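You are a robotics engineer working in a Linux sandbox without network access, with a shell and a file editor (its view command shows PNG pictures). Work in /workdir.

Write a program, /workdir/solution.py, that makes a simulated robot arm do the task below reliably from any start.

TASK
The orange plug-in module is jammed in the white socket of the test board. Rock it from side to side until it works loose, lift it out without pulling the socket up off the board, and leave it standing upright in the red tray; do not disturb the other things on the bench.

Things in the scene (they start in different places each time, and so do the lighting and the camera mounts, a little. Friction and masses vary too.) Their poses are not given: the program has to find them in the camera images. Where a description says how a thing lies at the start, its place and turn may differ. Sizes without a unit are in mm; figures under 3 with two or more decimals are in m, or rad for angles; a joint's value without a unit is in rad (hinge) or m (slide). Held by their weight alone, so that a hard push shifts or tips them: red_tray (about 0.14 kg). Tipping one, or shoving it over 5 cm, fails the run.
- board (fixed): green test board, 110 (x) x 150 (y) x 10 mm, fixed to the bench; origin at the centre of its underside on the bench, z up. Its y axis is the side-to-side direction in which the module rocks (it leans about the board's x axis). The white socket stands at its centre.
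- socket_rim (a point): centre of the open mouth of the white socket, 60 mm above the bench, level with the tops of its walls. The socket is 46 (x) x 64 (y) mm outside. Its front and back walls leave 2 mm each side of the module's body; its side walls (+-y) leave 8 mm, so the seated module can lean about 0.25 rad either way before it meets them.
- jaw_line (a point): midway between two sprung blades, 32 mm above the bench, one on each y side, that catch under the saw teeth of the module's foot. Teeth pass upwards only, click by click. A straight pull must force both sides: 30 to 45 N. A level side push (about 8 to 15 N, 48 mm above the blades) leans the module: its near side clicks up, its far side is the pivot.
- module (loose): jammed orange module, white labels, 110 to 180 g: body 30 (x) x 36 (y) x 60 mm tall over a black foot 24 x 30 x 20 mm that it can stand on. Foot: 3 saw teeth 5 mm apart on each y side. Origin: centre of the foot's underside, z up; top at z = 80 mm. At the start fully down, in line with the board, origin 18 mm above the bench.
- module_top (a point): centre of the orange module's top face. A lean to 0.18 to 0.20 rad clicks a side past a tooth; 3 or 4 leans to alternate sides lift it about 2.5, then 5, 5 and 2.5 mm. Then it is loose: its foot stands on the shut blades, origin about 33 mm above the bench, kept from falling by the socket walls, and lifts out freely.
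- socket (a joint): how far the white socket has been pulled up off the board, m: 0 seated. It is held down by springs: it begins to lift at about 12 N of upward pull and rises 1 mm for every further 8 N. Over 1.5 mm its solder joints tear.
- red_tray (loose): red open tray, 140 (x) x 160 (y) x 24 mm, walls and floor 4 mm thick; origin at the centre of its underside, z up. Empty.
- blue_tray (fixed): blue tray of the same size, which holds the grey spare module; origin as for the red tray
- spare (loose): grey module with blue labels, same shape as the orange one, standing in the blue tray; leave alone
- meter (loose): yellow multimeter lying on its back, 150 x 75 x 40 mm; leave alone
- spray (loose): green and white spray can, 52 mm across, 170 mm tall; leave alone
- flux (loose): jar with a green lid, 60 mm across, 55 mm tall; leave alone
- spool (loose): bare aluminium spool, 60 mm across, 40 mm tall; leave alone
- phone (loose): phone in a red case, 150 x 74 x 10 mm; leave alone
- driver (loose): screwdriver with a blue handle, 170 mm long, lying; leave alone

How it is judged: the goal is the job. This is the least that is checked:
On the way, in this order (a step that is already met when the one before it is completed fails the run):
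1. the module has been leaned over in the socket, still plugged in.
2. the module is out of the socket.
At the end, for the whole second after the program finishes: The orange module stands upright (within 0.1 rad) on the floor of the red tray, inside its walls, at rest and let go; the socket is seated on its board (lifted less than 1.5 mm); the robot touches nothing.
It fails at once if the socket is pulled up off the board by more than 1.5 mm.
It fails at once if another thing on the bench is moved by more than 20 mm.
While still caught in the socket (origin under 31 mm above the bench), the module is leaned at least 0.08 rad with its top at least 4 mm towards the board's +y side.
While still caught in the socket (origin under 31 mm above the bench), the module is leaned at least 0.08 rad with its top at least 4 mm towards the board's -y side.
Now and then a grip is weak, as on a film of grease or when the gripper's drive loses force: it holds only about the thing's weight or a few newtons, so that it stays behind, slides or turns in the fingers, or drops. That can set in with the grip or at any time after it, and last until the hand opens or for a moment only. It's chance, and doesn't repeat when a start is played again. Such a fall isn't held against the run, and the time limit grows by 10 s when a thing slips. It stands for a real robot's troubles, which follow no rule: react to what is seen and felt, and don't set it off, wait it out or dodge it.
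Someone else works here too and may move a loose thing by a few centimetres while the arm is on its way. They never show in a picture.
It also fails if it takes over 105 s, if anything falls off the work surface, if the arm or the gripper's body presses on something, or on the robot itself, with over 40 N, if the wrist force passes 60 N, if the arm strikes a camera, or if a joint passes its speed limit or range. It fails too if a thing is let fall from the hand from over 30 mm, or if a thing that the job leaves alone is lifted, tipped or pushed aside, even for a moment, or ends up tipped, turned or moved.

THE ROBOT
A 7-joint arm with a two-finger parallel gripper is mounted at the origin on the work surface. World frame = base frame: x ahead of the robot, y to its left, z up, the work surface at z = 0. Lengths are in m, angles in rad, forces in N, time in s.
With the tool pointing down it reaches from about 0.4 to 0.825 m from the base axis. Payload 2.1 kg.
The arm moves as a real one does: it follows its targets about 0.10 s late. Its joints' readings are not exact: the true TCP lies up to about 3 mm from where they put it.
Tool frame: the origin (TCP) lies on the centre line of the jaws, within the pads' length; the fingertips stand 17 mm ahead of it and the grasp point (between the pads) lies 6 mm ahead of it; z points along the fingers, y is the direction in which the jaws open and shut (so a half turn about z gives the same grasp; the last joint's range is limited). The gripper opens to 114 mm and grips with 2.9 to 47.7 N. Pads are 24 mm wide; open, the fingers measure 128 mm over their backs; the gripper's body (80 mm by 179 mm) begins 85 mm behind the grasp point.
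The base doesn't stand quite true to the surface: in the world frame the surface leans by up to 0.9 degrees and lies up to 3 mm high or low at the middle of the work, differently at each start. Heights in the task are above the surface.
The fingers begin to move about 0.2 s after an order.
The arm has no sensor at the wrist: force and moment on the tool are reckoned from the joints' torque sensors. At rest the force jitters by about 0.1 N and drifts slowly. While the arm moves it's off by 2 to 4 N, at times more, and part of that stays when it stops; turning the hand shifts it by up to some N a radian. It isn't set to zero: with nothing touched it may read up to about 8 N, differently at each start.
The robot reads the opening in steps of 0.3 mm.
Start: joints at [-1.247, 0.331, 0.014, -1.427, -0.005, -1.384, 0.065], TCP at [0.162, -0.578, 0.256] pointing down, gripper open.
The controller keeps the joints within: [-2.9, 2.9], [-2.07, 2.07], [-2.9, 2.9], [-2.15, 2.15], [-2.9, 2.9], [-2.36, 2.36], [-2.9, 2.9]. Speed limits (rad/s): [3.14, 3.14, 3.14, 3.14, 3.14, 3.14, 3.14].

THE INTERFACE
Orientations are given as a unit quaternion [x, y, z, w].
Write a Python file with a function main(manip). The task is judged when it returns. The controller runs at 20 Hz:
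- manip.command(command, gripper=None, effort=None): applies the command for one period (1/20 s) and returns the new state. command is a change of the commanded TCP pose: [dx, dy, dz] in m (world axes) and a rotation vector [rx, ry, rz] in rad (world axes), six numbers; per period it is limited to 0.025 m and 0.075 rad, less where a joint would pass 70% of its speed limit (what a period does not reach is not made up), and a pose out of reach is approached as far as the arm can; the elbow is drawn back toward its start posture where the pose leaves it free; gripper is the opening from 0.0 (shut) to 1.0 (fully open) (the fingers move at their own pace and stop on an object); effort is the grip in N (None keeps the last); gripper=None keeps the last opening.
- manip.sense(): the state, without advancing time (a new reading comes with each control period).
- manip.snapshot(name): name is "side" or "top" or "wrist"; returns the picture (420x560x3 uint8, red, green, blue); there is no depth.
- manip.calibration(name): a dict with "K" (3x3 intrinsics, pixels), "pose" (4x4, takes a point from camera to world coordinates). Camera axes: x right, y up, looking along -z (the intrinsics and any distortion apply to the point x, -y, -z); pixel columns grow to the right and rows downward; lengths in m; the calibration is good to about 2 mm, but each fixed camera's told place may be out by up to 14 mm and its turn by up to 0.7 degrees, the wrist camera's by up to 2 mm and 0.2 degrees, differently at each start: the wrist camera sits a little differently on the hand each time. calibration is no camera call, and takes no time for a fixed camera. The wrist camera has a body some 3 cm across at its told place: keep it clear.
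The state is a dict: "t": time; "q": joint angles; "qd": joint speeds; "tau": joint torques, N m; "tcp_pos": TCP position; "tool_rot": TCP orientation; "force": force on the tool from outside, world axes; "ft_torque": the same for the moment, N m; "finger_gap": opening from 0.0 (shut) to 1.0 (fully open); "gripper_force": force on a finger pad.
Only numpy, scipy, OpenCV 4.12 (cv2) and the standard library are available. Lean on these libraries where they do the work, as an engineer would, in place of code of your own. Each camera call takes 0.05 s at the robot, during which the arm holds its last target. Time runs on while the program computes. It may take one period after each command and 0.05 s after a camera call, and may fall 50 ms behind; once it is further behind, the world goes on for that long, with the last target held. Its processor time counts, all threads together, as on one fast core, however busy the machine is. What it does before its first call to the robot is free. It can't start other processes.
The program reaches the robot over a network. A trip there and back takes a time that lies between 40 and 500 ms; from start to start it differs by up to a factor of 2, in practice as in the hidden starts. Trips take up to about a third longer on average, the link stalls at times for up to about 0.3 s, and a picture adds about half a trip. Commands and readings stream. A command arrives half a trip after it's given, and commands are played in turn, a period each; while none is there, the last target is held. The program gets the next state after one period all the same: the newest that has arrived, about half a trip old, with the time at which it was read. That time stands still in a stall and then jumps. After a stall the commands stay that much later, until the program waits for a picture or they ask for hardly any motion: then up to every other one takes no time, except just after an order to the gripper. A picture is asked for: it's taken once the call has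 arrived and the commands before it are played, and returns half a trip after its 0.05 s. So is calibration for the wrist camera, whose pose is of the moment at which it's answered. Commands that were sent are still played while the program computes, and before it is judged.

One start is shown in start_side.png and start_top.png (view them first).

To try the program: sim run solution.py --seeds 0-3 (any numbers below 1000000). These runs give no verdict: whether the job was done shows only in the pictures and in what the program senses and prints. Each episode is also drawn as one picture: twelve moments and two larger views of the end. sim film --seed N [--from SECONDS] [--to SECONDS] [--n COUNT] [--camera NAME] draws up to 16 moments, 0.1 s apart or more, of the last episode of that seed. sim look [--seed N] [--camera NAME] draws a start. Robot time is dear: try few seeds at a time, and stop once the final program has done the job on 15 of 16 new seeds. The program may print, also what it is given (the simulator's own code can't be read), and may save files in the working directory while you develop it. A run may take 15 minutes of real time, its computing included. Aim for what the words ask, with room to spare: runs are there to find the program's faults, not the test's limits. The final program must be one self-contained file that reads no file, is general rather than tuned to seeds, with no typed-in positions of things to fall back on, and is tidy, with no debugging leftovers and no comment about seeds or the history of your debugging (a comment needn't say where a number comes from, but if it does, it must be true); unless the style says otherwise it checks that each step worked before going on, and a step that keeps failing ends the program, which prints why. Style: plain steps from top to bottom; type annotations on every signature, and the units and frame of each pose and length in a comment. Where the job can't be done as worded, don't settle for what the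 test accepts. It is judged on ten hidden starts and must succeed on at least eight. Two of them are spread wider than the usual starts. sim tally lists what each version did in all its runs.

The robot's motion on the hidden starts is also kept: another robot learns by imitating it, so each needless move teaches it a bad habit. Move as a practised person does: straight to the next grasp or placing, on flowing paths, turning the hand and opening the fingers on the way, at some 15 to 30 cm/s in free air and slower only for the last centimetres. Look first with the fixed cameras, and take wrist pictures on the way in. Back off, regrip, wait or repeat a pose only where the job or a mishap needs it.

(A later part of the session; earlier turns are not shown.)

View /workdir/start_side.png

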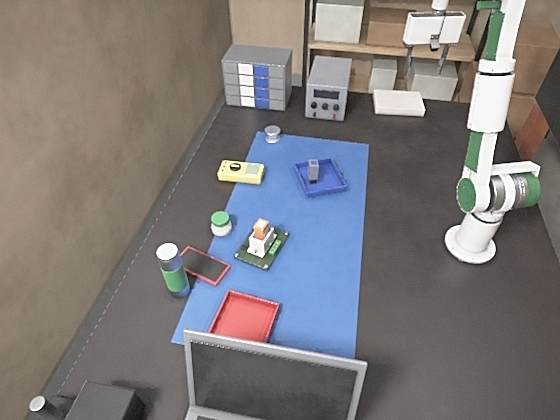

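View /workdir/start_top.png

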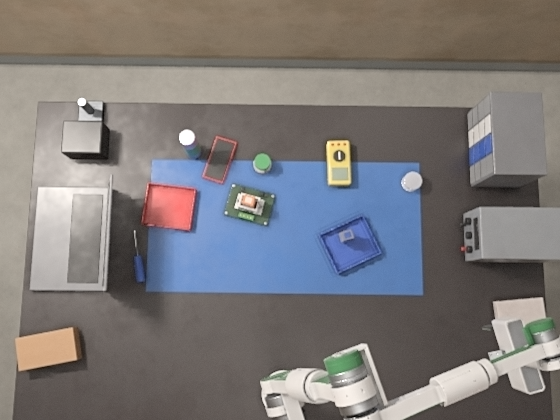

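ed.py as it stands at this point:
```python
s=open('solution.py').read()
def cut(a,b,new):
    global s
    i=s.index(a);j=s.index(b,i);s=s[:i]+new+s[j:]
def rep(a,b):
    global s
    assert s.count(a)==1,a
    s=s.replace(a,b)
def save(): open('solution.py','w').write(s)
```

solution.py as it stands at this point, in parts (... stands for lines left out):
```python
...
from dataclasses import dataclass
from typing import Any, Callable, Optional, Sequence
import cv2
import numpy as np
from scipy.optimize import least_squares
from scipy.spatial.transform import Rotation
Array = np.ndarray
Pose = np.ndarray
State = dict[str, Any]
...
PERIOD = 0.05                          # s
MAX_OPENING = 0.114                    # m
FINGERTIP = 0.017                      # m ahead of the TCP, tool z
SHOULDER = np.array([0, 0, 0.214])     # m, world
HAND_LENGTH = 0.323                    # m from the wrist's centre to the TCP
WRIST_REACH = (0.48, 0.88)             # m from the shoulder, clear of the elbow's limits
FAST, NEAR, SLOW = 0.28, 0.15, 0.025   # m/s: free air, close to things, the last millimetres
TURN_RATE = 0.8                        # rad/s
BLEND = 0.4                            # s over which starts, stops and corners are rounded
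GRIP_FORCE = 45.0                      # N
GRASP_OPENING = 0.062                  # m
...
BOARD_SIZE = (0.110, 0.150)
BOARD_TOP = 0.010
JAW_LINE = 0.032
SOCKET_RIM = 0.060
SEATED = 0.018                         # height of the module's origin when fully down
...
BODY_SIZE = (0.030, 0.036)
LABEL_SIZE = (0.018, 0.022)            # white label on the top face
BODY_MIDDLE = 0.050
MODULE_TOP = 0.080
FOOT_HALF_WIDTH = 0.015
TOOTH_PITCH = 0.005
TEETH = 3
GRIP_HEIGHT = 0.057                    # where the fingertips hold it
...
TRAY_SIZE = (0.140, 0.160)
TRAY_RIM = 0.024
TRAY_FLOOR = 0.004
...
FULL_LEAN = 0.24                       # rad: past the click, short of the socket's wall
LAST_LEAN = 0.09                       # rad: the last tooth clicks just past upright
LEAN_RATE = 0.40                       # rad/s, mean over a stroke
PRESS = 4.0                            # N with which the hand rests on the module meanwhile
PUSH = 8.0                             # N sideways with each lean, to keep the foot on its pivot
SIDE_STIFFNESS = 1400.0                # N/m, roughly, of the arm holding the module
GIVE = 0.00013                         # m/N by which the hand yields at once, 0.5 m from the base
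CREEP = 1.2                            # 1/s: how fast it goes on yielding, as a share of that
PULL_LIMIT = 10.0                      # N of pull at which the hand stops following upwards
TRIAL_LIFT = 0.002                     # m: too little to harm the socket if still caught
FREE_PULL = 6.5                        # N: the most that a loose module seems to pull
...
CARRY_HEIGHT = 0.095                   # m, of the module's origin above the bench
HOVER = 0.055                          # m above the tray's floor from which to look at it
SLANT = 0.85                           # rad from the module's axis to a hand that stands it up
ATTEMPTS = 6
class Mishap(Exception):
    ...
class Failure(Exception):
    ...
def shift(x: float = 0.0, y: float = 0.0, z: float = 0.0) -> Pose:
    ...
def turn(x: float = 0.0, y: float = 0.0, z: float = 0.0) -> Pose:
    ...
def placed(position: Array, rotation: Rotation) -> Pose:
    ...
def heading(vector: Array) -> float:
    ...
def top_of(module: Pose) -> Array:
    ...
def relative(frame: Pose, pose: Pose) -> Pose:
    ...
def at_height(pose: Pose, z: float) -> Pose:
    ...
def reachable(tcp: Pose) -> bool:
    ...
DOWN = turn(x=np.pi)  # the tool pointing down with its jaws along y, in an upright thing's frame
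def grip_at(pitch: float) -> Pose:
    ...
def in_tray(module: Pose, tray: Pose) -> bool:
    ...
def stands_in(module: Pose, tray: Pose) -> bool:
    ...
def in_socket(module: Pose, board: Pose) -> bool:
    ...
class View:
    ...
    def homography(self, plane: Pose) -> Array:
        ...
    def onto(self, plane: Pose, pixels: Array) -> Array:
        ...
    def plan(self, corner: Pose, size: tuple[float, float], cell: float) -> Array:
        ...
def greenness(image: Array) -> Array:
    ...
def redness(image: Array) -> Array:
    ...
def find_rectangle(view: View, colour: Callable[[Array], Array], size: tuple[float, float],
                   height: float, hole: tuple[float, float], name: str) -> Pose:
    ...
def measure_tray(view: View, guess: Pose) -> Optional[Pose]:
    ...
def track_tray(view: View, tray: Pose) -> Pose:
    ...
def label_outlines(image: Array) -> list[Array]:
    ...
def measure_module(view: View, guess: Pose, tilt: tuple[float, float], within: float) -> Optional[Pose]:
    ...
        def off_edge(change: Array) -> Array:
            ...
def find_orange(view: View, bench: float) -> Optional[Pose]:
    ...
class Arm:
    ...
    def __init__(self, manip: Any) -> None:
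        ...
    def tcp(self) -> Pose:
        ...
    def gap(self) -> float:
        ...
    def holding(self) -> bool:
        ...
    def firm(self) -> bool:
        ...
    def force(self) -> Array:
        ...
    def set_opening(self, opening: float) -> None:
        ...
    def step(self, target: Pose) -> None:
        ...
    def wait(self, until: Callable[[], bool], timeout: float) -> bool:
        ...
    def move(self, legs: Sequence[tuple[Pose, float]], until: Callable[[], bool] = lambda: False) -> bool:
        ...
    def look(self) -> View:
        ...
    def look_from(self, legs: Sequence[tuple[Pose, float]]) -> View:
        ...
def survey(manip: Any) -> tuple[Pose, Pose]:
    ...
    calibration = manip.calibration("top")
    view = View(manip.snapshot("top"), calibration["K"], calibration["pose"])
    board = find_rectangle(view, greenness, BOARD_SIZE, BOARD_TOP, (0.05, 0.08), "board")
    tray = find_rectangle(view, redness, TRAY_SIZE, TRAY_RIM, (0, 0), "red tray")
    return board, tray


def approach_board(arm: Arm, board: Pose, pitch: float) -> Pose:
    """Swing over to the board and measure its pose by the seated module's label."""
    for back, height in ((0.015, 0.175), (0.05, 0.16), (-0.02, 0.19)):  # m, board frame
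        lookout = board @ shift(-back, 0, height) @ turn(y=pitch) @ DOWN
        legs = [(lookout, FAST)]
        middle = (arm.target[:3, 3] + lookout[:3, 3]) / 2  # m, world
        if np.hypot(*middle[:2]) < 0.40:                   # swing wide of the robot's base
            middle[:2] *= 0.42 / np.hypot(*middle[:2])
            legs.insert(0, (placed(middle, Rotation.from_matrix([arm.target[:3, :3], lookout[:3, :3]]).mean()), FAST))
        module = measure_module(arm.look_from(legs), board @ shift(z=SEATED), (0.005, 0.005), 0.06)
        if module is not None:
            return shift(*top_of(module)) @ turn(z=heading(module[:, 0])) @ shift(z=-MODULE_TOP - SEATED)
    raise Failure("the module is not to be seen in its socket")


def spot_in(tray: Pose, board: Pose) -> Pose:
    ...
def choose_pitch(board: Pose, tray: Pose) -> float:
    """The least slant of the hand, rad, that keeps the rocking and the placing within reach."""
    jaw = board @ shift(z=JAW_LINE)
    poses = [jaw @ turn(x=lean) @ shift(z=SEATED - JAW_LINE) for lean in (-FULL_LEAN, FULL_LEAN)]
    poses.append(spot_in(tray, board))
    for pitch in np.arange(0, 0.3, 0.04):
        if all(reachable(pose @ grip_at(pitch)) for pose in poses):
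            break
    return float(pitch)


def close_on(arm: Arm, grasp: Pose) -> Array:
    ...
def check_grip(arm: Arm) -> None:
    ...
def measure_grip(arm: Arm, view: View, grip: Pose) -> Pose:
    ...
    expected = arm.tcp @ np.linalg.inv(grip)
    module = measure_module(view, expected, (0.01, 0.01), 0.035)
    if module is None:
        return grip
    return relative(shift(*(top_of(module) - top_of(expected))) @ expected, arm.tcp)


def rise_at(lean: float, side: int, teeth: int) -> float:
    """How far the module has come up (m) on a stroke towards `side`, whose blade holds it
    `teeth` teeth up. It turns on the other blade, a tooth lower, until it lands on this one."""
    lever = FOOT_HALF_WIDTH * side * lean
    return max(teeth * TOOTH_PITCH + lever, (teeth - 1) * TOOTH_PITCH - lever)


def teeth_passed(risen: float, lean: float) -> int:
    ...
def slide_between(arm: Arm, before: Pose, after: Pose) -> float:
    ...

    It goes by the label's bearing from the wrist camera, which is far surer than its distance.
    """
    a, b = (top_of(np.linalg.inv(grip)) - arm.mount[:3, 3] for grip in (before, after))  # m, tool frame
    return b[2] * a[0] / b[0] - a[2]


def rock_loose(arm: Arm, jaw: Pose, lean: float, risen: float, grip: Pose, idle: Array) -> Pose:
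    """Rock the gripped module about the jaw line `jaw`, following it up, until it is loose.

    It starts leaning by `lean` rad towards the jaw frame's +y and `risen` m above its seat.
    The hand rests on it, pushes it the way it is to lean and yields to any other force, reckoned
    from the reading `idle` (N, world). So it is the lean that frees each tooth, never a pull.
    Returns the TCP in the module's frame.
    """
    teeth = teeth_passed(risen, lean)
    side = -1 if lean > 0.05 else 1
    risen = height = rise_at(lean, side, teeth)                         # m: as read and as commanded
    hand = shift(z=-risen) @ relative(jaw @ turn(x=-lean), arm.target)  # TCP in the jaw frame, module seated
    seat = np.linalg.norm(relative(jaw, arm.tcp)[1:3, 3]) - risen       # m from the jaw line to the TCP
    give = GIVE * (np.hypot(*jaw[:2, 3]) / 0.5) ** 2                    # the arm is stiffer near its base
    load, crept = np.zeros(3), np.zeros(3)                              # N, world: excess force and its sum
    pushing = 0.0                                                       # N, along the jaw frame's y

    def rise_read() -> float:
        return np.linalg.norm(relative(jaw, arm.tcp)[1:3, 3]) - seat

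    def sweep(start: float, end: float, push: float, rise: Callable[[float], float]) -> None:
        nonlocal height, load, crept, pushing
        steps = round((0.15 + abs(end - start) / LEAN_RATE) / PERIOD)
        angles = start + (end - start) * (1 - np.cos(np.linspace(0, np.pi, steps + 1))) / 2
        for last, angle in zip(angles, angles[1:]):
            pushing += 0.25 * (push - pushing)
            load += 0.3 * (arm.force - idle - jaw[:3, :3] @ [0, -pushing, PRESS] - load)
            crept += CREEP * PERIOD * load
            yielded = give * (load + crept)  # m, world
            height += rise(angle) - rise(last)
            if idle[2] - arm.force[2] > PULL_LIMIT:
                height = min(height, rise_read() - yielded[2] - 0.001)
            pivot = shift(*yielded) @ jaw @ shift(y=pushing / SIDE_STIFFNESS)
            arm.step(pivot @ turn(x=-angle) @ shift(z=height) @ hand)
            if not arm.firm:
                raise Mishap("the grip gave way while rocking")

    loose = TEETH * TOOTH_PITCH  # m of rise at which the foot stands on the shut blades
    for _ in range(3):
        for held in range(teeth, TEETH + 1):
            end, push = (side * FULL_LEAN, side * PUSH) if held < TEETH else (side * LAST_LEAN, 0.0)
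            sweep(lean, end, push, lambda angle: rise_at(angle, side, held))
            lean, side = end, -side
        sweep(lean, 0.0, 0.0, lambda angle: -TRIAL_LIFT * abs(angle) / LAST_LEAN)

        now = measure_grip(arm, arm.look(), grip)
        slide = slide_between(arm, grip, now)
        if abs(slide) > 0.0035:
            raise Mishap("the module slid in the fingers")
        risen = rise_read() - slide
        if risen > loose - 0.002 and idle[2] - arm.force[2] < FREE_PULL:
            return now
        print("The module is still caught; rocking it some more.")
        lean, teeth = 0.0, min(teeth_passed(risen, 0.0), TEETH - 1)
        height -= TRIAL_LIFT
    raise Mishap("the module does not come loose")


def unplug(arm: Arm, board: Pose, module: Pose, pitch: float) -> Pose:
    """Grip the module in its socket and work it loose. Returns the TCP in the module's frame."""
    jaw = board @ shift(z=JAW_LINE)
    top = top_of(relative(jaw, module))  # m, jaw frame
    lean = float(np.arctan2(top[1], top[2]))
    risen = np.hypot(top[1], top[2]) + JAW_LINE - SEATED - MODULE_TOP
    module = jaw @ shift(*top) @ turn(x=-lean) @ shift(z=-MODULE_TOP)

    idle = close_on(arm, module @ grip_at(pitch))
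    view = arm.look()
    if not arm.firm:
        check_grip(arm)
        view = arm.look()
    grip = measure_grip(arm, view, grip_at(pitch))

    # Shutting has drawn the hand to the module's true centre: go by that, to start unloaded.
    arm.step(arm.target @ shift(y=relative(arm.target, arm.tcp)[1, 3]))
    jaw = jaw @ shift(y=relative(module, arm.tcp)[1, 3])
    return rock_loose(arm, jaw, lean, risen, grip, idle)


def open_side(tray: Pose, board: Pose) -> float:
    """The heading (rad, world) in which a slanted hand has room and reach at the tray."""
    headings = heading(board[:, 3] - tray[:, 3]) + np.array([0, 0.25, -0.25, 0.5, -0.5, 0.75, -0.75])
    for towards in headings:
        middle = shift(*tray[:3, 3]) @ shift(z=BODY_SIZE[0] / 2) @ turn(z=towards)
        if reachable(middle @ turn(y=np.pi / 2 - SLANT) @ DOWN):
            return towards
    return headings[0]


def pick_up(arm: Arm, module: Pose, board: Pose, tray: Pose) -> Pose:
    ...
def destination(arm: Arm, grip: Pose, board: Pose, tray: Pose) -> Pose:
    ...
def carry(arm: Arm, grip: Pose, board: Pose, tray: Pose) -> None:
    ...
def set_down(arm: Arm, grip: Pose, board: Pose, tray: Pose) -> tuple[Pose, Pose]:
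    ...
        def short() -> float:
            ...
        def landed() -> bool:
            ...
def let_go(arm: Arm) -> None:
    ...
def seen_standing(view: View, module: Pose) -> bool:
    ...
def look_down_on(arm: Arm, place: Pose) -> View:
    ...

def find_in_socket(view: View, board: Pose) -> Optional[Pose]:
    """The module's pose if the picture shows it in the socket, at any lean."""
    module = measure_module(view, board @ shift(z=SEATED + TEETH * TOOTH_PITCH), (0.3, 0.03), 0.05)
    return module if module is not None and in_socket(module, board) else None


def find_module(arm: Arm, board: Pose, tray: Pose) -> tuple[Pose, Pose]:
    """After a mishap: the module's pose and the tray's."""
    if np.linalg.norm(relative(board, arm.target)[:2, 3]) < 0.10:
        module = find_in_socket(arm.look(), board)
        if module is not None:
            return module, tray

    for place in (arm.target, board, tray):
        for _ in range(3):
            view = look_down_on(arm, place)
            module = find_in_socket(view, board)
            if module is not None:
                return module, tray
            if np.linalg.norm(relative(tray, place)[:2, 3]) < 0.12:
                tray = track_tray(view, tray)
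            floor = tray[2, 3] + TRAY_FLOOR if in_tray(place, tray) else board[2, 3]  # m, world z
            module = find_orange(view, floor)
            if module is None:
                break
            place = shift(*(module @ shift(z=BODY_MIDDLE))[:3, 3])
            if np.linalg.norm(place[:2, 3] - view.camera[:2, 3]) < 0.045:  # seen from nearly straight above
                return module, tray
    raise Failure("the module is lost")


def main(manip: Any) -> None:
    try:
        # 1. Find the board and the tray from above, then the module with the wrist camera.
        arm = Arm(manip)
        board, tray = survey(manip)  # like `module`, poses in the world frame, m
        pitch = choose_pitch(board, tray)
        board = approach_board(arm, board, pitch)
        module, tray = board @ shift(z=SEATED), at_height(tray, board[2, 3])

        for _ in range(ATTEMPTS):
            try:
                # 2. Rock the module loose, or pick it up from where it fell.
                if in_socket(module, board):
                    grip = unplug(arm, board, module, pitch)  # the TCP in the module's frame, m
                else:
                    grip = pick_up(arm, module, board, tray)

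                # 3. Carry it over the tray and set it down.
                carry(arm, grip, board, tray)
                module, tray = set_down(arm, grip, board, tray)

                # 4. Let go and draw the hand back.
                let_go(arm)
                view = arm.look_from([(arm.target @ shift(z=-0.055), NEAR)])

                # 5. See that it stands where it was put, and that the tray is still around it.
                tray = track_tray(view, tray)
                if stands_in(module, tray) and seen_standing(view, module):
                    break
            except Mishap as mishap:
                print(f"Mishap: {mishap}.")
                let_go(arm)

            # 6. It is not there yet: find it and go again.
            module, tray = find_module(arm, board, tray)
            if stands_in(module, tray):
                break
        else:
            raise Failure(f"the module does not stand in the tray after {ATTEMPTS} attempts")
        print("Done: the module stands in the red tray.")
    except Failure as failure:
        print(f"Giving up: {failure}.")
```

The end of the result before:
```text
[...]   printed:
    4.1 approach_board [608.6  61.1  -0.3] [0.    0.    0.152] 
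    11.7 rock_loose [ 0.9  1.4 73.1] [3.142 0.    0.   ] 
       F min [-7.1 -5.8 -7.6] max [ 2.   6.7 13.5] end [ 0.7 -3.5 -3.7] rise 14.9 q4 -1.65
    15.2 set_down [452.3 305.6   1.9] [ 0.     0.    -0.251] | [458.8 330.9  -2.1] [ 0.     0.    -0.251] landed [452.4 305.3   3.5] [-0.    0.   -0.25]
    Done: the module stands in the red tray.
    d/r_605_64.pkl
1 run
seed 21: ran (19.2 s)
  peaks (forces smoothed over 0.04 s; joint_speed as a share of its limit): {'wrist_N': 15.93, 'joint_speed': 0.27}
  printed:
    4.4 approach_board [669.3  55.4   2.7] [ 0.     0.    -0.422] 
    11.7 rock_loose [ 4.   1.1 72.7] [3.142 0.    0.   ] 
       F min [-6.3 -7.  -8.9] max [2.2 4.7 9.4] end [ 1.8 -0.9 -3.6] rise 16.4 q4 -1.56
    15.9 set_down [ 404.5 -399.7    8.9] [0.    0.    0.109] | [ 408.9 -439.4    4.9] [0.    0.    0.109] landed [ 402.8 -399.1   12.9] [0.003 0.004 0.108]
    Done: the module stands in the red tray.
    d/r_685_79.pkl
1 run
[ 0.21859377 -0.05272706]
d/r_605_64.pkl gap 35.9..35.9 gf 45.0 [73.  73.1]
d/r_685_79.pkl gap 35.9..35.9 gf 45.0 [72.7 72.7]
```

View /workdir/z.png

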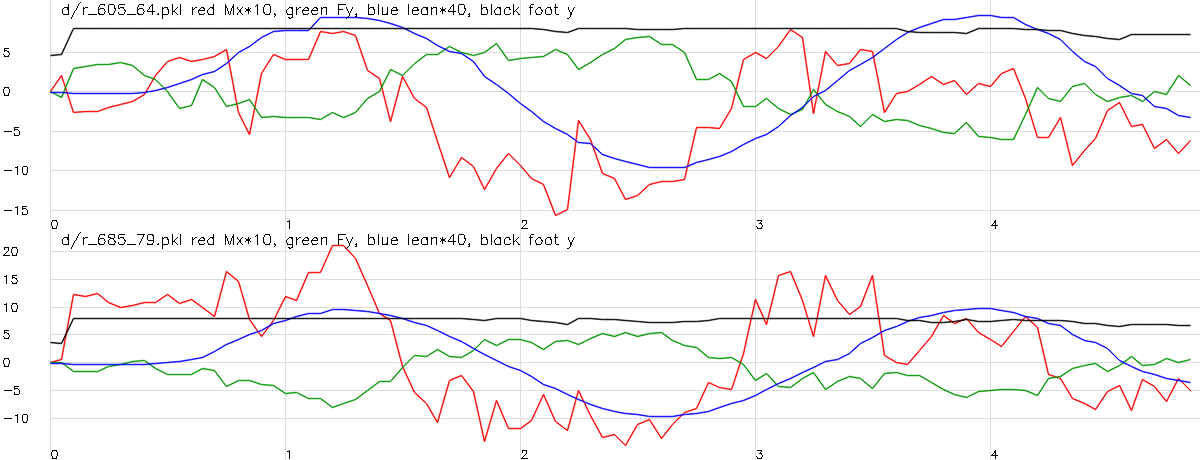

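```bash
cd /workdir; python3 - <<'E'
from ed import *
rep("        legs = [(lookout, FAST)]\n","        legs = [(shift(z=0.03) @ lookout, FAST), (lookout, NEAR)]  # the swing dies down during the descent\n")
cut("def unplug","def open_side",'''def take_hold(arm: Arm, board: Pose, module: Pose, pitch: float) -> tuple[Pose, Pose, Array]:
    """Grip the module in its socket, at whatever lean it has.

    Returns the board's pose corrected from close up, the TCP in the module's frame and the
    force reading (N, world) with nothing touched.
    """
    lean, _ = lean_and_rise(board, module)
    module = board @ shift(*top_of(relative(board, module))) @ turn(x=-lean) @ shift(z=-MODULE_TOP)
    idle = close_on(arm, module @ grip_at(pitch))
    view = arm.look()
    if not arm.firm:
        check_grip(arm)
        view = arm.look()
    grip = measure_grip(arm, view, grip_at(pitch))

    # Shutting has drawn the hand to the module's true centre: go by that, to start unloaded.
    arm.step(arm.target @ shift(y=relative(arm.target, arm.tcp)[1, 3]))
    return board @ shift(y=relative(module, arm.tcp @ np.linalg.inv(grip))[1, 3]), grip, idle


''')
import ed
i=ed.s.index("def take_hold");j=ed.s.index("def open_side");th=ed.s[i:j];ed.s=ed.s[:i]+ed.s[j:]
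rep("def rise_at",'''def lean_and_rise(board: Pose, module: Pose) -> tuple[float, float]:
    """By its top: the module's lean (rad, towards the board's +y) and its rise (m) from its seat."""
    _, y, z = top_of(relative(board @ shift(z=JAW_LINE), module))
    return float(np.arctan2(y, z)), np.hypot(y, z) + JAW_LINE - SEATED - MODULE_TOP


'''+th+"def rise_at")
rep('''def rock_loose(arm: Arm, jaw: Pose, lean: float, risen: float, grip: Pose, idle: Array) -> Pose:
    """Rock the gripped module about the jaw line `jaw`, following it up, until it is loose.

    It starts leaning by `lean` rad towards the jaw frame's +y and `risen` m above its seat.
''','''def rock_loose(arm: Arm, board: Pose, lean: float, risen: float, grip: Pose, idle: Array) -> Pose:
    """Rock the gripped module about the jaw line, following it up, until it is loose.

    It starts leaning by `lean` rad towards the board's +y and `risen` m above its seat.
''')
rep("    teeth = teeth_passed(risen, lean)\n","    jaw = board @ shift(z=JAW_LINE)\n    teeth = teeth_passed(risen, lean)\n")
rep("                    grip = unplug(arm, board, module, pitch)  # the TCP in the module's frame, m\n","""                    lean, risen = lean_and_rise(board, module)
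                    board, grip, idle = take_hold(arm, board, module, pitch)  # grip: TCP in the module's frame, m
                    grip = rock_loose(arm, board, lean, risen, grip, idle)
""")
save()
E
awk 'length>120' solution.py; python3 -c "import solution"; sim run solution.py --seeds 1000-1007
```

```text
seed 1000: ran (20.01 s)
  peaks (forces smoothed over 0.04 s; joint_speed as a share of its limit): {'wrist_N': 13.21, 'joint_speed': 0.48}; upsets: ['red_tray was moved 30 mm at 5.4 s']
  printed:
    Done: the module stands in the red tray.
seed 1001: ran (21.86 s, 0.07 s of it while the program computed)
  peaks (forces smoothed over 0.04 s; joint_speed as a share of its limit): {'wrist_N': 16.79, 'joint_speed': 0.31}; upsets: ['red_tray was moved 31 mm at 16.1 s']
  printed:
    Mishap: no firm grip on the module.
    Done: the module stands in the red tray.
seed 1002: ran (16.89 s)
  peaks (forces smoothed over 0.04 s; joint_speed as a share of its limit): {'wrist_N': 14.27, 'joint_speed': 0.34}
  printed:
    Done: the module stands in the red tray.
seed 1003: ran (17.21 s)
  peaks (forces smoothed over 0.04 s; joint_speed as a share of its limit): {'wrist_N': 11.65, 'joint_speed': 0.45}; upsets: ['red_tray was moved 34 mm at 4.4 s']
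  printed:
    Done: the module stands in the red tray.
seed 1004: ran (18.04 s)
  peaks (forces smoothed over 0.04 s; joint_speed as a share of its limit): {'wrist_N': 13.68, 'joint_speed': 0.42}; upsets: ['red_tray was moved 32 mm at 12.6 s']
  printed:
    Done: the module stands in the red tray.
seed 1005: ran (17.9 s)
  peaks (forces smoothed over 0.04 s; joint_speed as a share of its limit): {'wrist_N': 12.87, 'joint_speed': 0.3}
  printed:
    Done: the module stands in the red tray.
seed 1006: ran (17.88 s)
  peaks (forces smoothed over 0.04 s; joint_speed as a share of its limit): {'wrist_N': 12.95, 'joint_speed': 0.43}; upsets: ['red_tray was moved 27 mm at 12.4 s']
  printed:
    Done: the module stands in the red tray.
seed 1007: ran (18.48 s)
  peaks (forces smoothed over 0.04 s; joint_speed as a share of its limit): {'wrist_N': 10.91, 'joint_speed': 0.34}; upsets: ['red_tray was moved 19 mm at 12.5 s']
  printed:
    Done: the module stands in the red tray.
seed 1000 drawn, picture: /workdir/pics/film_56_1000.png
seed 1001 drawn, picture: /workdir/pics/film_56_1001.png
seed 1002 drawn, picture: /workdir/pics/film_56_1002.png
seed 1003 drawn, picture: /workdir/pics/film_56_1003.png
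seed 1004 drawn, picture: /workdir/pics/film_56_1004.png
seed 1005 drawn, picture: /workdir/pics/film_56_1005.png
seed 1006 drawn, picture: /workdir/pics/film_56_1006.png
seed 1007 drawn, picture: /workdir/pics/film_56_1007.png
8 run
```

```bash
cd /workdir; sim run solution.py --seeds 1008-1015 | grep -v drawn; python3 -c "
import cv2,glob,numpy as np
for n,r in(('z.png',range(1000,1008)),('z2.png',range(1008,1016))):
  T=[cv2.resize(cv2.imread(glob.glob(f'pics/film_*_{s}.png')[0])[675:],None,fx=.8,fy=.8,interpolation=3) for s in r]
  cv2.imwrite(n,np.vstack([np.hstack(T[i:i+2]) for i in range(0,8,2)]))"
```

View /workdir/z.png

View /workdir/z2.png

```text
seed 1008: ran (19.42 s, 0.05 s of it while the program computed)
  peaks (forces smoothed over 0.04 s; joint_speed as a share of its limit): {'wrist_N': 14.78, 'joint_speed': 0.31}; upsets: ['red_tray was moved 19 mm at 2.3 s']
  printed:
    Done: the module stands in the red tray.
seed 1009: ran (19.64 s)
  peaks (forces smoothed over 0.04 s; joint_speed as a share of its limit): {'wrist_N': 13.9, 'joint_speed': 0.39}; upsets: ['red_tray was moved 32 mm at 13.4 s']
  printed:
    Done: the module stands in the red tray.
seed 1010: ran (18.27 s)
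  peaks (forces smoothed over 0.04 s; joint_speed as a share of its limit): {'wrist_N': 10.04, 'joint_speed': 0.34}
  printed:
    Done: the module stands in the red tray.
seed 1011: ran (18.37 s)
  peaks (forces smoothed over 0.04 s; joint_speed as a share of its limit): {'wrist_N': 10.82, 'joint_speed': 0.38}; upsets: ['red_tray was moved 32 mm at 12.8 s']
  printed:
    Done: the module stands in the red tray.
seed 1012: ran (18.8 s)
  peaks (forces smoothed over 0.04 s; joint_speed as a share of its limit): {'wrist_N': 14.07, 'joint_speed': 0.38}
  printed:
    Done: the module stands in the red tray.
seed 1013: ran (19.17 s)
  peaks (forces smoothed over 0.04 s; joint_speed as a share of its limit): {'wrist_N': 16.08, 'joint_speed': 0.31}; upsets: ['red_tray was moved 30 mm at 13.0 s']
  printed:
    Done: the module stands in the red tray.
seed 1014: ran (18.27 s)
  peaks (forces smoothed over 0.04 s; joint_speed as a share of its limit): {'wrist_N': 12.28, 'joint_speed': 0.3}
  printed:
    Done: the module stands in the red tray.
seed 1015: ran (19.89 s)
  peaks (forces smoothed over 0.04 s; joint_speed as a share of its limit): {'wrist_N': 10.61, 'joint_speed': 0.54}; upsets: ['red_tray was moved 29 mm at 13.7 s']
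  printed:
    Done: the module stands in the red tray.
8 run
```

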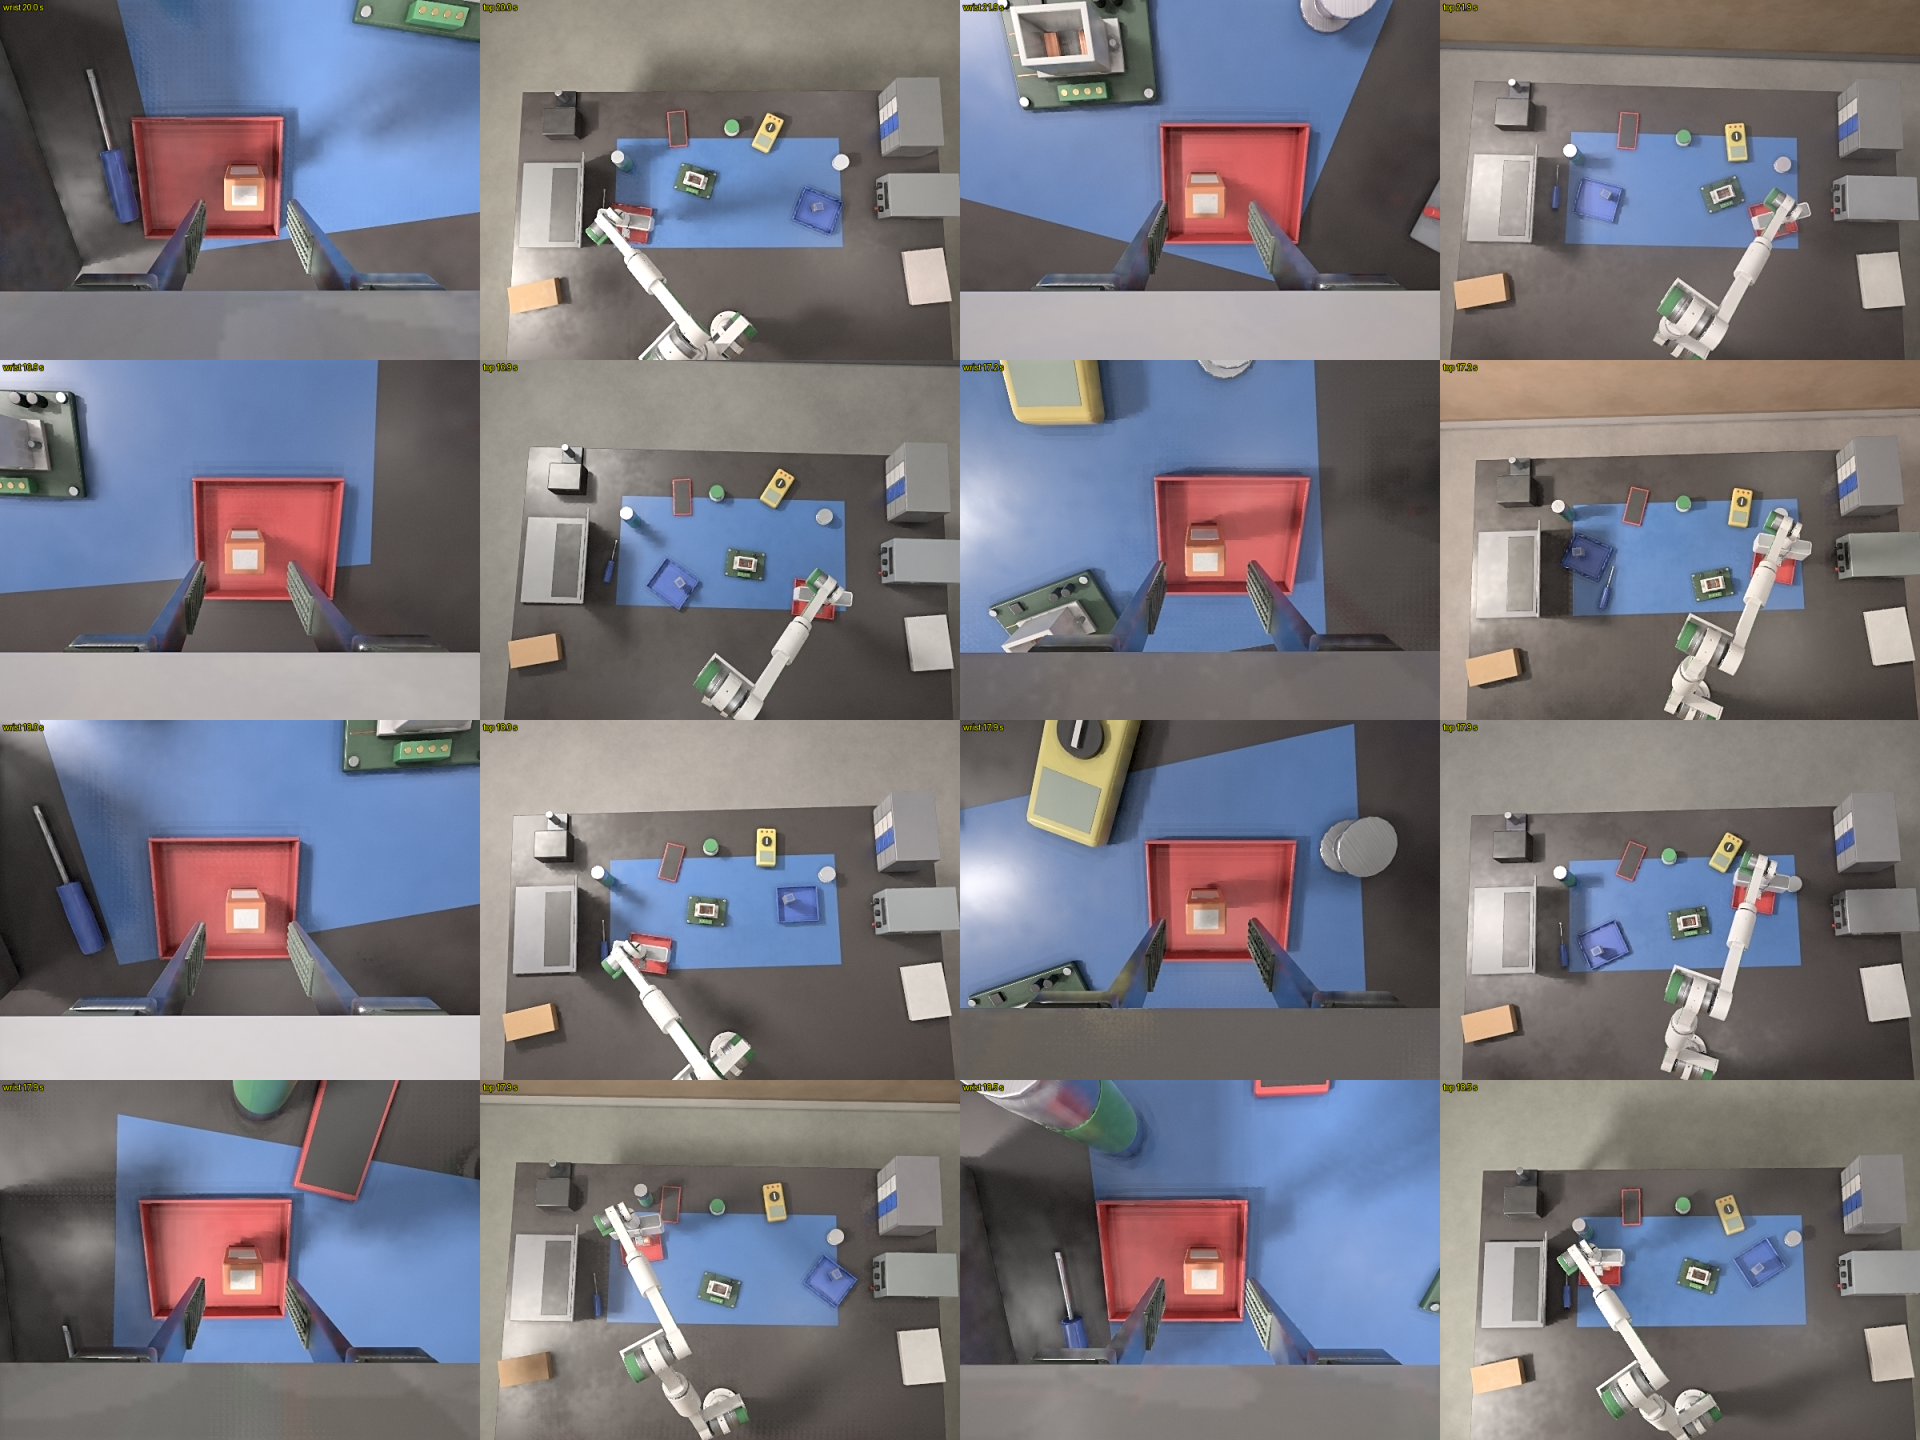

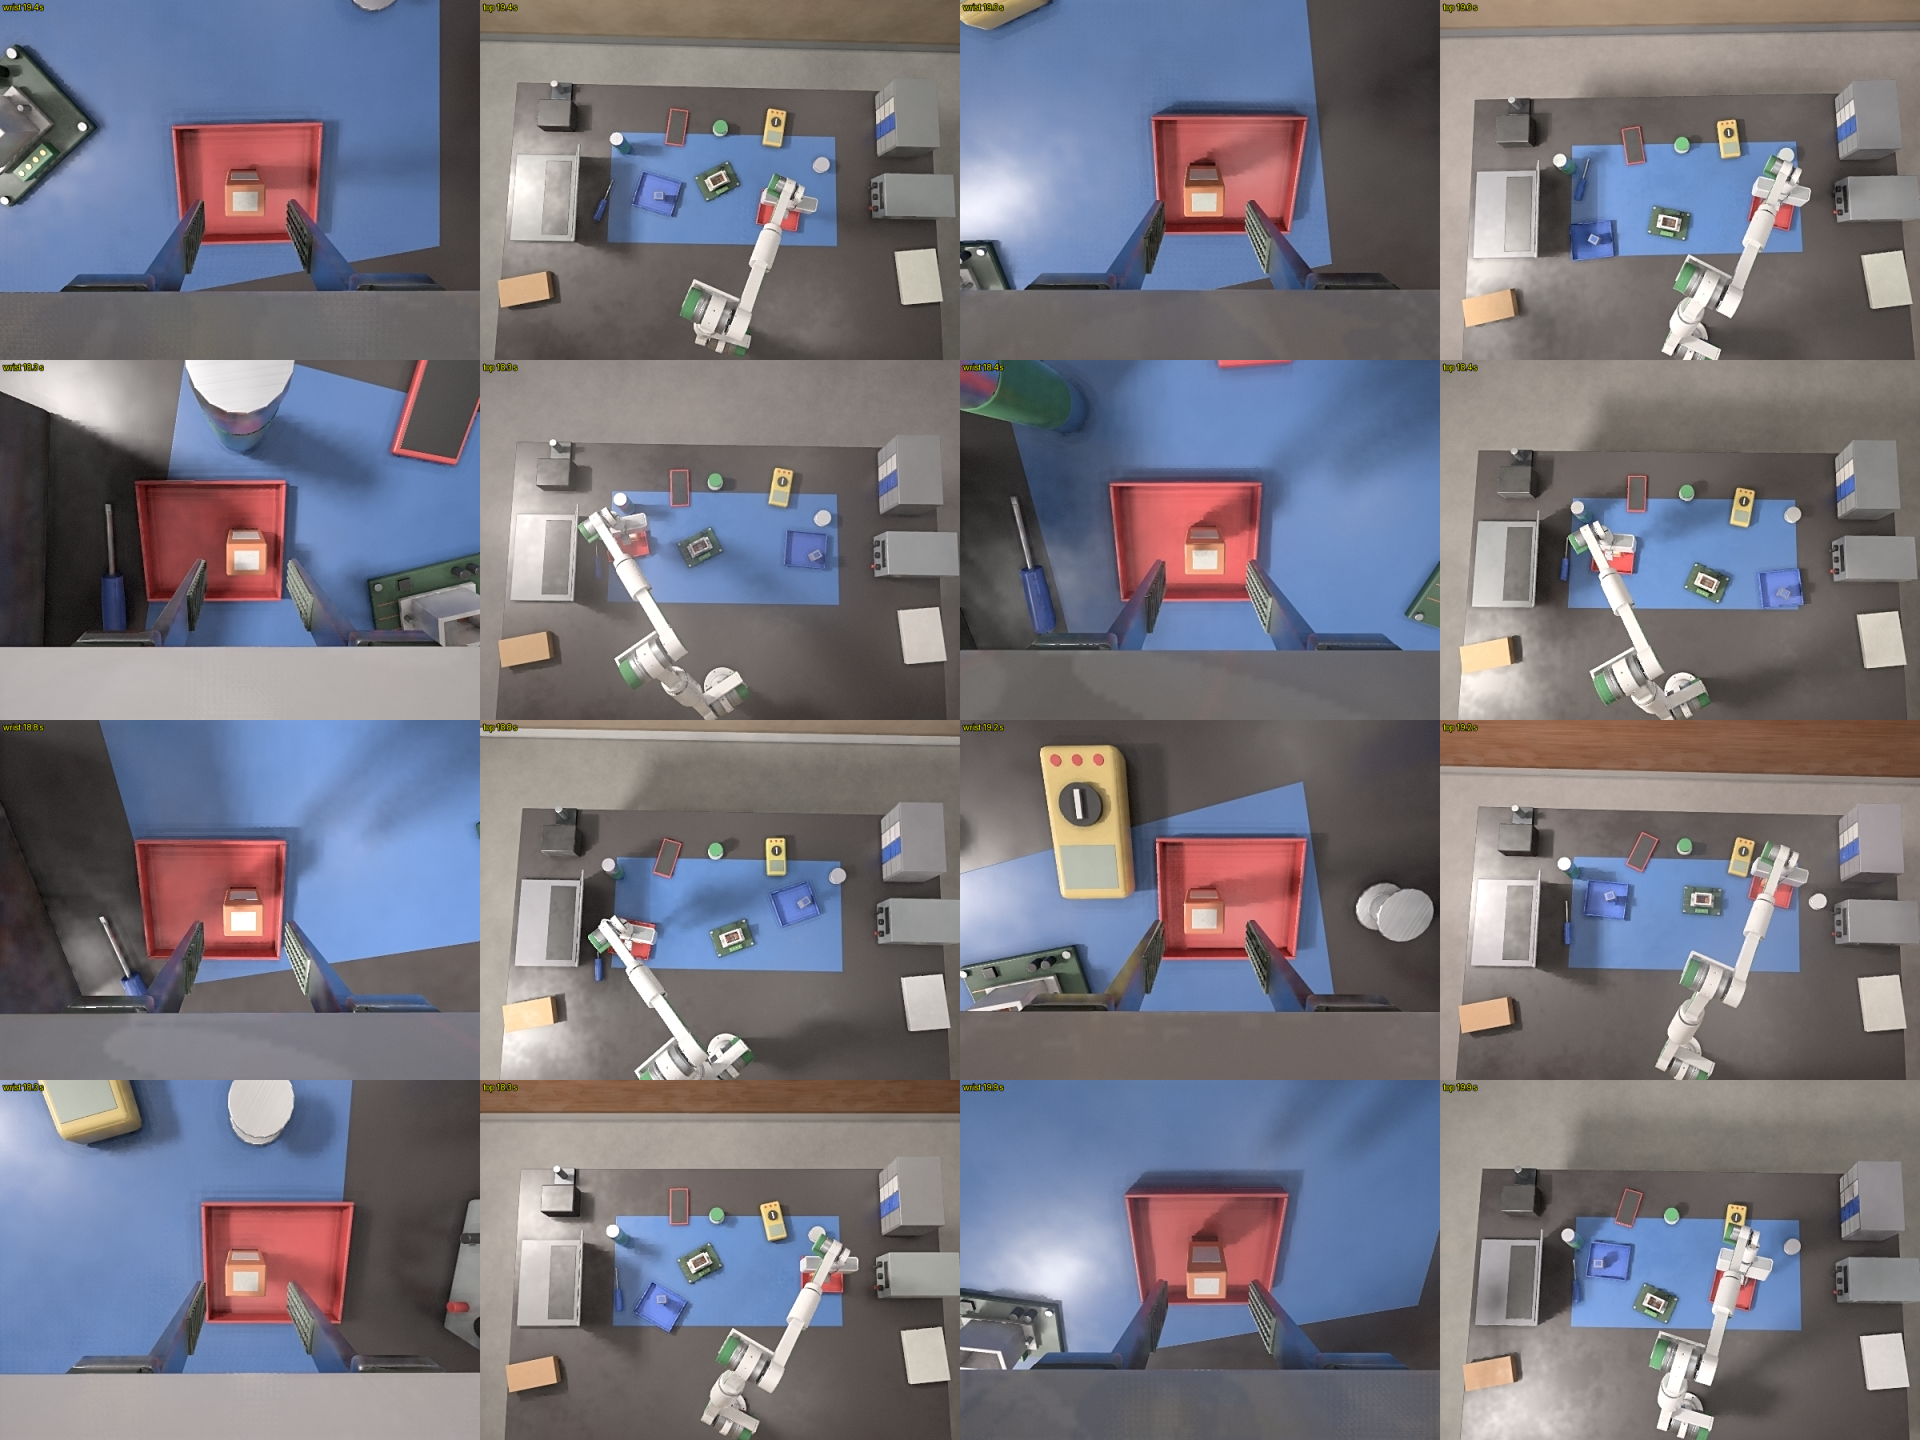

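```bash
cd /workdir; cat > off.py <<'E'
import pickle,ast
from solution import *
np.set_printoptions(precision=3,suppress=True)
class A: gap=.036
for f in('505_64','470_0'):
  D=pickle.load(open(f'd/r_{f}.pkl','rb'));board=[e[1] for e in D['ev'] if e[0]=='approach_board'][0]
  tray=[e[1][1] for e in D['ev'] if e[0]=='find_module'][-1];sd=[e[1][0] for e in D['ev'] if e[0]=='set_down'][-1]
  print(f,'open side',round(open_side(tray,board),2))
  for im,K,c,s,ph in D['pics'][4:]:
    v=View(im,K,c)
    if s['finger_gap']>.45:
      m=find_orange(v,.004) if c[2,2]>.9 else None
      print('  %.1f'%s['t'],'socket',find_in_socket(v,board) is not None,'standing at goal',seen_standing(v,sd),None if m is None else ((m@shift(z=.05))[:3,3],m[:3,2],'off %.3f'%np.linalg.norm((m@shift(z=.05))[:2,3]-c[:2,3])))
  for g in(grip_at(0),grip_at(SLANT),grip_at(SLANT)@turn(z=np.pi),shift(x=-.006,z=-.005)@grip_at(np.pi/2)):
    d=destination(A,g,board,tray);print('  dest z axis',d[:3,2],'tool z',(d@g)[:3,2],'tcp',(d@g)[:3,3],reachable(d@g),in_tray(d,tray))
t=ast.parse(open('solution.py').read())
print([n.name for n in ast.walk(t) if isinstance(n,ast.FunctionDef) and (n.returns is None or any(a.annotation is None and a.arg!='self' for a in n.args.args))])
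import re;src=open('solution.py').read()
print([n for n in set(re.findall(r'^(?:def )?([A-Za-z_]+)\b(?= =|\()',src,re.M)) if len(re.findall(r'\b'+n+r'\b',src))<2])
E
python3 off.py; sim tally | tail -8; sed -n '/^def lean_and_rise/,/^def open_side/p;/^def main/,$p' solution.py
```

```text
505_64 open side -0.92
  18.1 socket False standing at goal False (array([0.375, 0.279, 0.019]), array([-0.041,  0.999,  0.   ]), 'off 0.105')
  18.4 socket False standing at goal False (array([0.375, 0.279, 0.019]), array([-0.027,  1.   ,  0.   ]), 'off 0.104')
  19.9 socket False standing at goal False (array([0.376, 0.277, 0.019]), array([0.031, 1.   , 0.   ]), 'off 0.083')
  21.0 socket False standing at goal False (array([0.379, 0.277, 0.019]), array([0.054, 0.999, 0.   ]), 'off 0.018')
  33.0 socket False standing at goal False (array([0.378, 0.201, 0.019]), array([ 0.619, -0.785,  0.   ]), 'off 0.056')
  33.3 socket False standing at goal False (array([0.378, 0.202, 0.019]), array([ 0.619, -0.786,  0.   ]), 'off 0.056')
  36.1 socket False standing at goal False (array([0.378, 0.201, 0.019]), array([ 0.618, -0.786,  0.   ]), 'off 0.067')
  37.2 socket False standing at goal False (array([0.378, 0.202, 0.019]), array([ 0.616, -0.788,  0.   ]), 'off 0.021')
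  50.0 socket False standing at goal True None
  50.3 socket False standing at goal True None
  54.5 socket False standing at goal False (array([0.356, 0.207, 0.019]), array([-0.659,  0.752,  0.   ]), 'off 0.119')
  55.9 socket False standing at goal True (array([0.371, 0.207, 0.057]), array([-0.001, -0.   ,  1.   ]), 'off 0.011')
  dest z axis [0. 0. 1.] tool z [-0. -0. -1.] tcp [0.378 0.216 0.084] False True
  dest z axis [0. 0. 1.] tool z [-0.452  0.6   -0.66 ] tcp [0.383 0.195 0.078] True True
  dest z axis [0. 0. 1.] tool z [-0.452  0.6   -0.66 ] tcp [0.383 0.195 0.078] True True
  dest z axis [ 0.602 -0.798  0.   ] tool z [ 0.  0. -1.] tcp [0.371 0.211 0.036] False True
470_0 open side -1.77
  15.1 socket False standing at goal False (array([0.532, 0.187, 0.019]), array([0.492, 0.87 , 0.   ]), 'off 0.160')
  16.5 socket False standing at goal False (array([0.523, 0.191, 0.019]), array([0.24 , 0.971, 0.   ]), 'off 0.028')
  30.2 socket False standing at goal False (array([0.542, 0.39 , 0.019]), array([-0.17 , -0.985,  0.   ]), 'off 0.071')
  30.6 socket False standing at goal False (array([0.542, 0.391, 0.019]), array([-0.17 , -0.985,  0.   ]), 'off 0.071')
  34.6 socket False standing at goal False (array([0.541, 0.386, 0.019]), array([-0.168, -0.986,  0.   ]), 'off 0.078')
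  35.9 socket False standing at goal False (array([0.545, 0.383, 0.019]), array([-0.172, -0.985,  0.   ]), 'off 0.021')
  49.0 socket False standing at goal True None
  49.4 socket False standing at goal True None
  53.4 socket False standing at goal True (array([0.543, 0.381, 0.058]), array([-0.005,  0.   ,  1.   ]), 'off 0.060')
  54.5 socket False standing at goal True (array([0.544, 0.38 , 0.058]), array([-0.001,  0.   ,  1.   ]), 'off 0.020')
  dest z axis [0. 0. 1.] tool z [ 0. -0. -1.] tcp [0.554 0.36  0.086] True True
  dest z axis [0. 0. 1.] tool z [ 0.147  0.737 -0.66 ] tcp [0.541 0.367 0.081] True True
  dest z axis [0. 0. 1.] tool z [ 0.147  0.737 -0.66 ] tcp [0.541 0.367 0.081] True True
  dest z axis [-0.196 -0.981  0.   ] tool z [ 0. -0. -1.] tcp [0.545 0.388 0.038] True True
[]
['main']
version 20, dev2.py: 1 runs, on seeds 33; peak wrist force 11 N, highest fall 24 mm, largest shift of a thing to be left alone 0 mm
version 21, dev2.py: 1 runs, on seeds 24; peak wrist force 26 N, highest fall 0 mm, largest shift of a thing to be left alone 0 mm
version 22, dev.py: 1 runs, on seeds 24; peak wrist force 15 N, highest fall 0 mm, largest shift of a thing to be left alone 0 mm
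version 23, dev2.py: 1 runs, on seeds 24; peak wrist force 27 N, highest fall 0 mm, largest shift of a thing to be left alone 0 mm
version 24, dev2.py: 1 runs, on seeds 24; peak wrist force 24 N, highest fall 0 mm, largest shift of a thing to be left alone 0 mm
version 25, dev.py: 3 runs, on seeds 24,27,44; peak wrist force 17 N, highest fall 0 mm, largest shift of a thing to be left alone 0 mm
version 26, dev.py: 2 runs, on seeds 21-22; peak wrist force 16 N, highest fall 0 mm, largest shift of a thing to be left alone 0 mm
version 27, solution.py as it stands: 16 runs, on seeds 1000-1015; peak wrist force 17 N, highest fall 0 mm, largest shift of a thing to be left alone 0 mm
def lean_and_rise(board: Pose, module: Pose) -> tuple[float, float]:
    """By its top: the module's lean (rad, towards the board's +y) and its rise (m) from its seat."""
    _, y, z = top_of(relative(board @ shift(z=JAW_LINE), module))
    return float(np.arctan2(y, z)), np.hypot(y, z) + JAW_LINE - SEATED - MODULE_TOP


def take_hold(arm: Arm, board: Pose, module: Pose, pitch: float) -> tuple[Pose, Pose, Array]:
    """Grip the module in its socket, at whatever lean it has.

    Returns the board's pose corrected from close up, the TCP in the module's frame and the
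    force reading (N, world) with nothing touched.
    """
    lean, _ = lean_and_rise(board, module)
    module = board @ shift(*top_of(relative(board, module))) @ turn(x=-lean) @ shift(z=-MODULE_TOP)
    idle = close_on(arm, module @ grip_at(pitch))
    view = arm.look()
    if not arm.firm:
        check_grip(arm)
        view = arm.look()
    grip = measure_grip(arm, view, grip_at(pitch))

    # Shutting has drawn the hand to the module's true centre: go by that, to start unloaded.
    arm.step(arm.target @ shift(y=relative(arm.target, arm.tcp)[1, 3]))
    return board @ shift(y=relative(module, arm.tcp @ np.linalg.inv(grip))[1, 3]), grip, idle


def rise_at(lean: float, side: int, teeth: int) -> float:
    """How far the module has come up (m) on a stroke towards `side`, whose blade holds it
    `teeth` teeth up. It turns on the other blade, a tooth lower, until it lands on this one."""
    lever = FOOT_HALF_WIDTH * side * lean
    return max(teeth * TOOTH_PITCH + lever, (teeth - 1) * TOOTH_PITCH - lever)


def teeth_passed(risen: float, lean: float) -> int:
    """Teeth that the higher side has passed, `risen` m up; in doubt, one too few."""
    return int(np.clip((risen + FOOT_HALF_WIDTH * abs(lean)) / TOOTH_PITCH + 0.25, 0, TEETH))


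def slide_between(arm: Arm, before: Pose, after: Pose) -> float:
    """How far (m) the module has slid towards the fingertips between two measured grips.

    It goes by the label's bearing from the wrist camera, which is far surer than its distance.
    """
    a, b = (top_of(np.linalg.inv(grip)) - arm.mount[:3, 3] for grip in (before, after))  # m, tool frame
    return b[2] * a[0] / b[0] - a[2]


def rock_loose(arm: Arm, board: Pose, lean: float, risen: float, grip: Pose, idle: Array) -> Pose:
    """Rock the gripped module about the jaw line, following it up, until it is loose.

    It starts leaning by `lean` rad towards the board's +y and `risen` m above its seat.
    The hand rests on it, pushes it the way it is to lean and yields to any other force, reckoned
    from the reading `idle` (N, world). So it is the lean that frees each tooth, never a pull.
    Returns the TCP in the module's frame.
    """
    jaw = board @ shift(z=JAW_LINE)
    teeth = teeth_passed(risen, lean)
    side = -1 if lean > 0.05 else 1
    risen = height = rise_at(lean, side, teeth)                         # m: as read and as commanded
    hand = shift(z=-risen) @ relative(jaw @ turn(x=-lean), arm.target)  # TCP in the jaw frame, module seated
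    seat = np.linalg.norm(relative(jaw, arm.tcp)[1:3, 3]) - risen       # m from the jaw line to the TCP
    give = GIVE * (np.hypot(*jaw[:2, 3]) / 0.5) ** 2                    # the arm is stiffer near its base
    load, crept = np.zeros(3), np.zeros(3)                              # N, world: excess force and its sum
    pushing = 0.0                                                       # N, along the jaw frame's y

    def rise_read() -> float:
        return np.linalg.norm(relative(jaw, arm.tcp)[1:3, 3]) - seat

    def sweep(start: float, end: float, push: float, rise: Callable[[float], float]) -> None:
        nonlocal height, load, crept, pushing
        steps = round((0.15 + abs(end - start) / LEAN_RATE) / PERIOD)
        angles = start + (end - start) * (1 - np.cos(np.linspace(0, np.pi, steps + 1))) / 2
        for last, angle in zip(angles, angles[1:]):
            pushing += 0.25 * (push - pushing)
            load += 0.3 * (arm.force - idle - jaw[:3, :3] @ [0, -pushing, PRESS] - load)
            crept += CREEP * PERIOD * load
            yielded = give * (load + crept)  # m, world
            height += rise(angle) - rise(last)
            if idle[2] - arm.force[2] > PULL_LIMIT:
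                height = min(height, rise_read() - yielded[2] - 0.001)
            pivot = shift(*yielded) @ jaw @ shift(y=pushing / SIDE_STIFFNESS)
            arm.step(pivot @ turn(x=-angle) @ shift(z=height) @ hand)
            if not arm.firm:
                raise Mishap("the grip gave way while rocking")

    loose = TEETH * TOOTH_PITCH  # m of rise at which the foot stands on the shut blades
    for _ in range(3):
        for held in range(teeth, TEETH + 1):
            end, push = (side * FULL_LEAN, side * PUSH) if held < TEETH else (side * LAST_LEAN, 0.0)
            sweep(lean, end, push, lambda angle: rise_at(angle, side, held))
            lean, side = end, -side
        sweep(lean, 0.0, 0.0, lambda angle: -TRIAL_LIFT * abs(angle) / LAST_LEAN)

        now = measure_grip(arm, arm.look(), grip)
        slide = slide_between(arm, grip, now)
        if abs(slide) > 0.0035:
            raise Mishap("the module slid in the fingers")
        risen = rise_read() - slide
        if risen > loose - 0.002 and idle[2] - arm.force[2] < FREE_PULL:
            return now
        print("The module is still caught; rocking it some more.")
        lean, teeth = 0.0, min(teeth_passed(risen, 0.0), TEETH - 1)
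        height -= TRIAL_LIFT
    raise Mishap("the module does not come loose")


def open_side(tray: Pose, board: Pose) -> float:
def main(manip: Any) -> None:
    try:
        # 1. Find the board and the tray from above, then the module with the wrist camera.
        arm = Arm(manip)
        board, tray = survey(manip)  # like `module`, poses in the world frame, m
        pitch = choose_pitch(board, tray)
        board = approach_board(arm, board, pitch)
        module, tray = board @ shift(z=SEATED), at_height(tray, board[2, 3])

        for _ in range(ATTEMPTS):
            try:
                # 2. Rock the module loose, or pick it up from where it fell.
                if in_socket(module, board):
                    lean, risen = lean_and_rise(board, module)
                    board, grip, idle = take_hold(arm, board, module, pitch)  # grip: TCP in the module's frame, m
                    grip = rock_loose(arm, board, lean, risen, grip, idle)
                else:
                    grip = pick_up(arm, module, board, tray)

                # 3. Carry it over the tray and set it down.
                carry(arm, grip, board, tray)
                module, tray = set_down(arm, grip, board, tray)

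                # 4. Let go and draw the hand back.
                let_go(arm)
                view = arm.look_from([(arm.target @ shift(z=-0.055), NEAR)])

                # 5. See that it stands where it was put, and that the tray is still around it.
                tray = track_tray(view, tray)
                if stands_in(module, tray) and seen_standing(view, module):
                    break
            except Mishap as mishap:
                print(f"Mishap: {mishap}.")
                let_go(arm)

            # 6. It is not there yet: find it and go again.
            module, tray = find_module(arm, board, tray)
            if stands_in(module, tray):
                break
        else:
            raise Failure(f"the module does not stand in the tray after {ATTEMPTS} attempts")
        print("Done: the module stands in the red tray.")
    except Failure as failure:
        print(f"Giving up: {failure}.")
```

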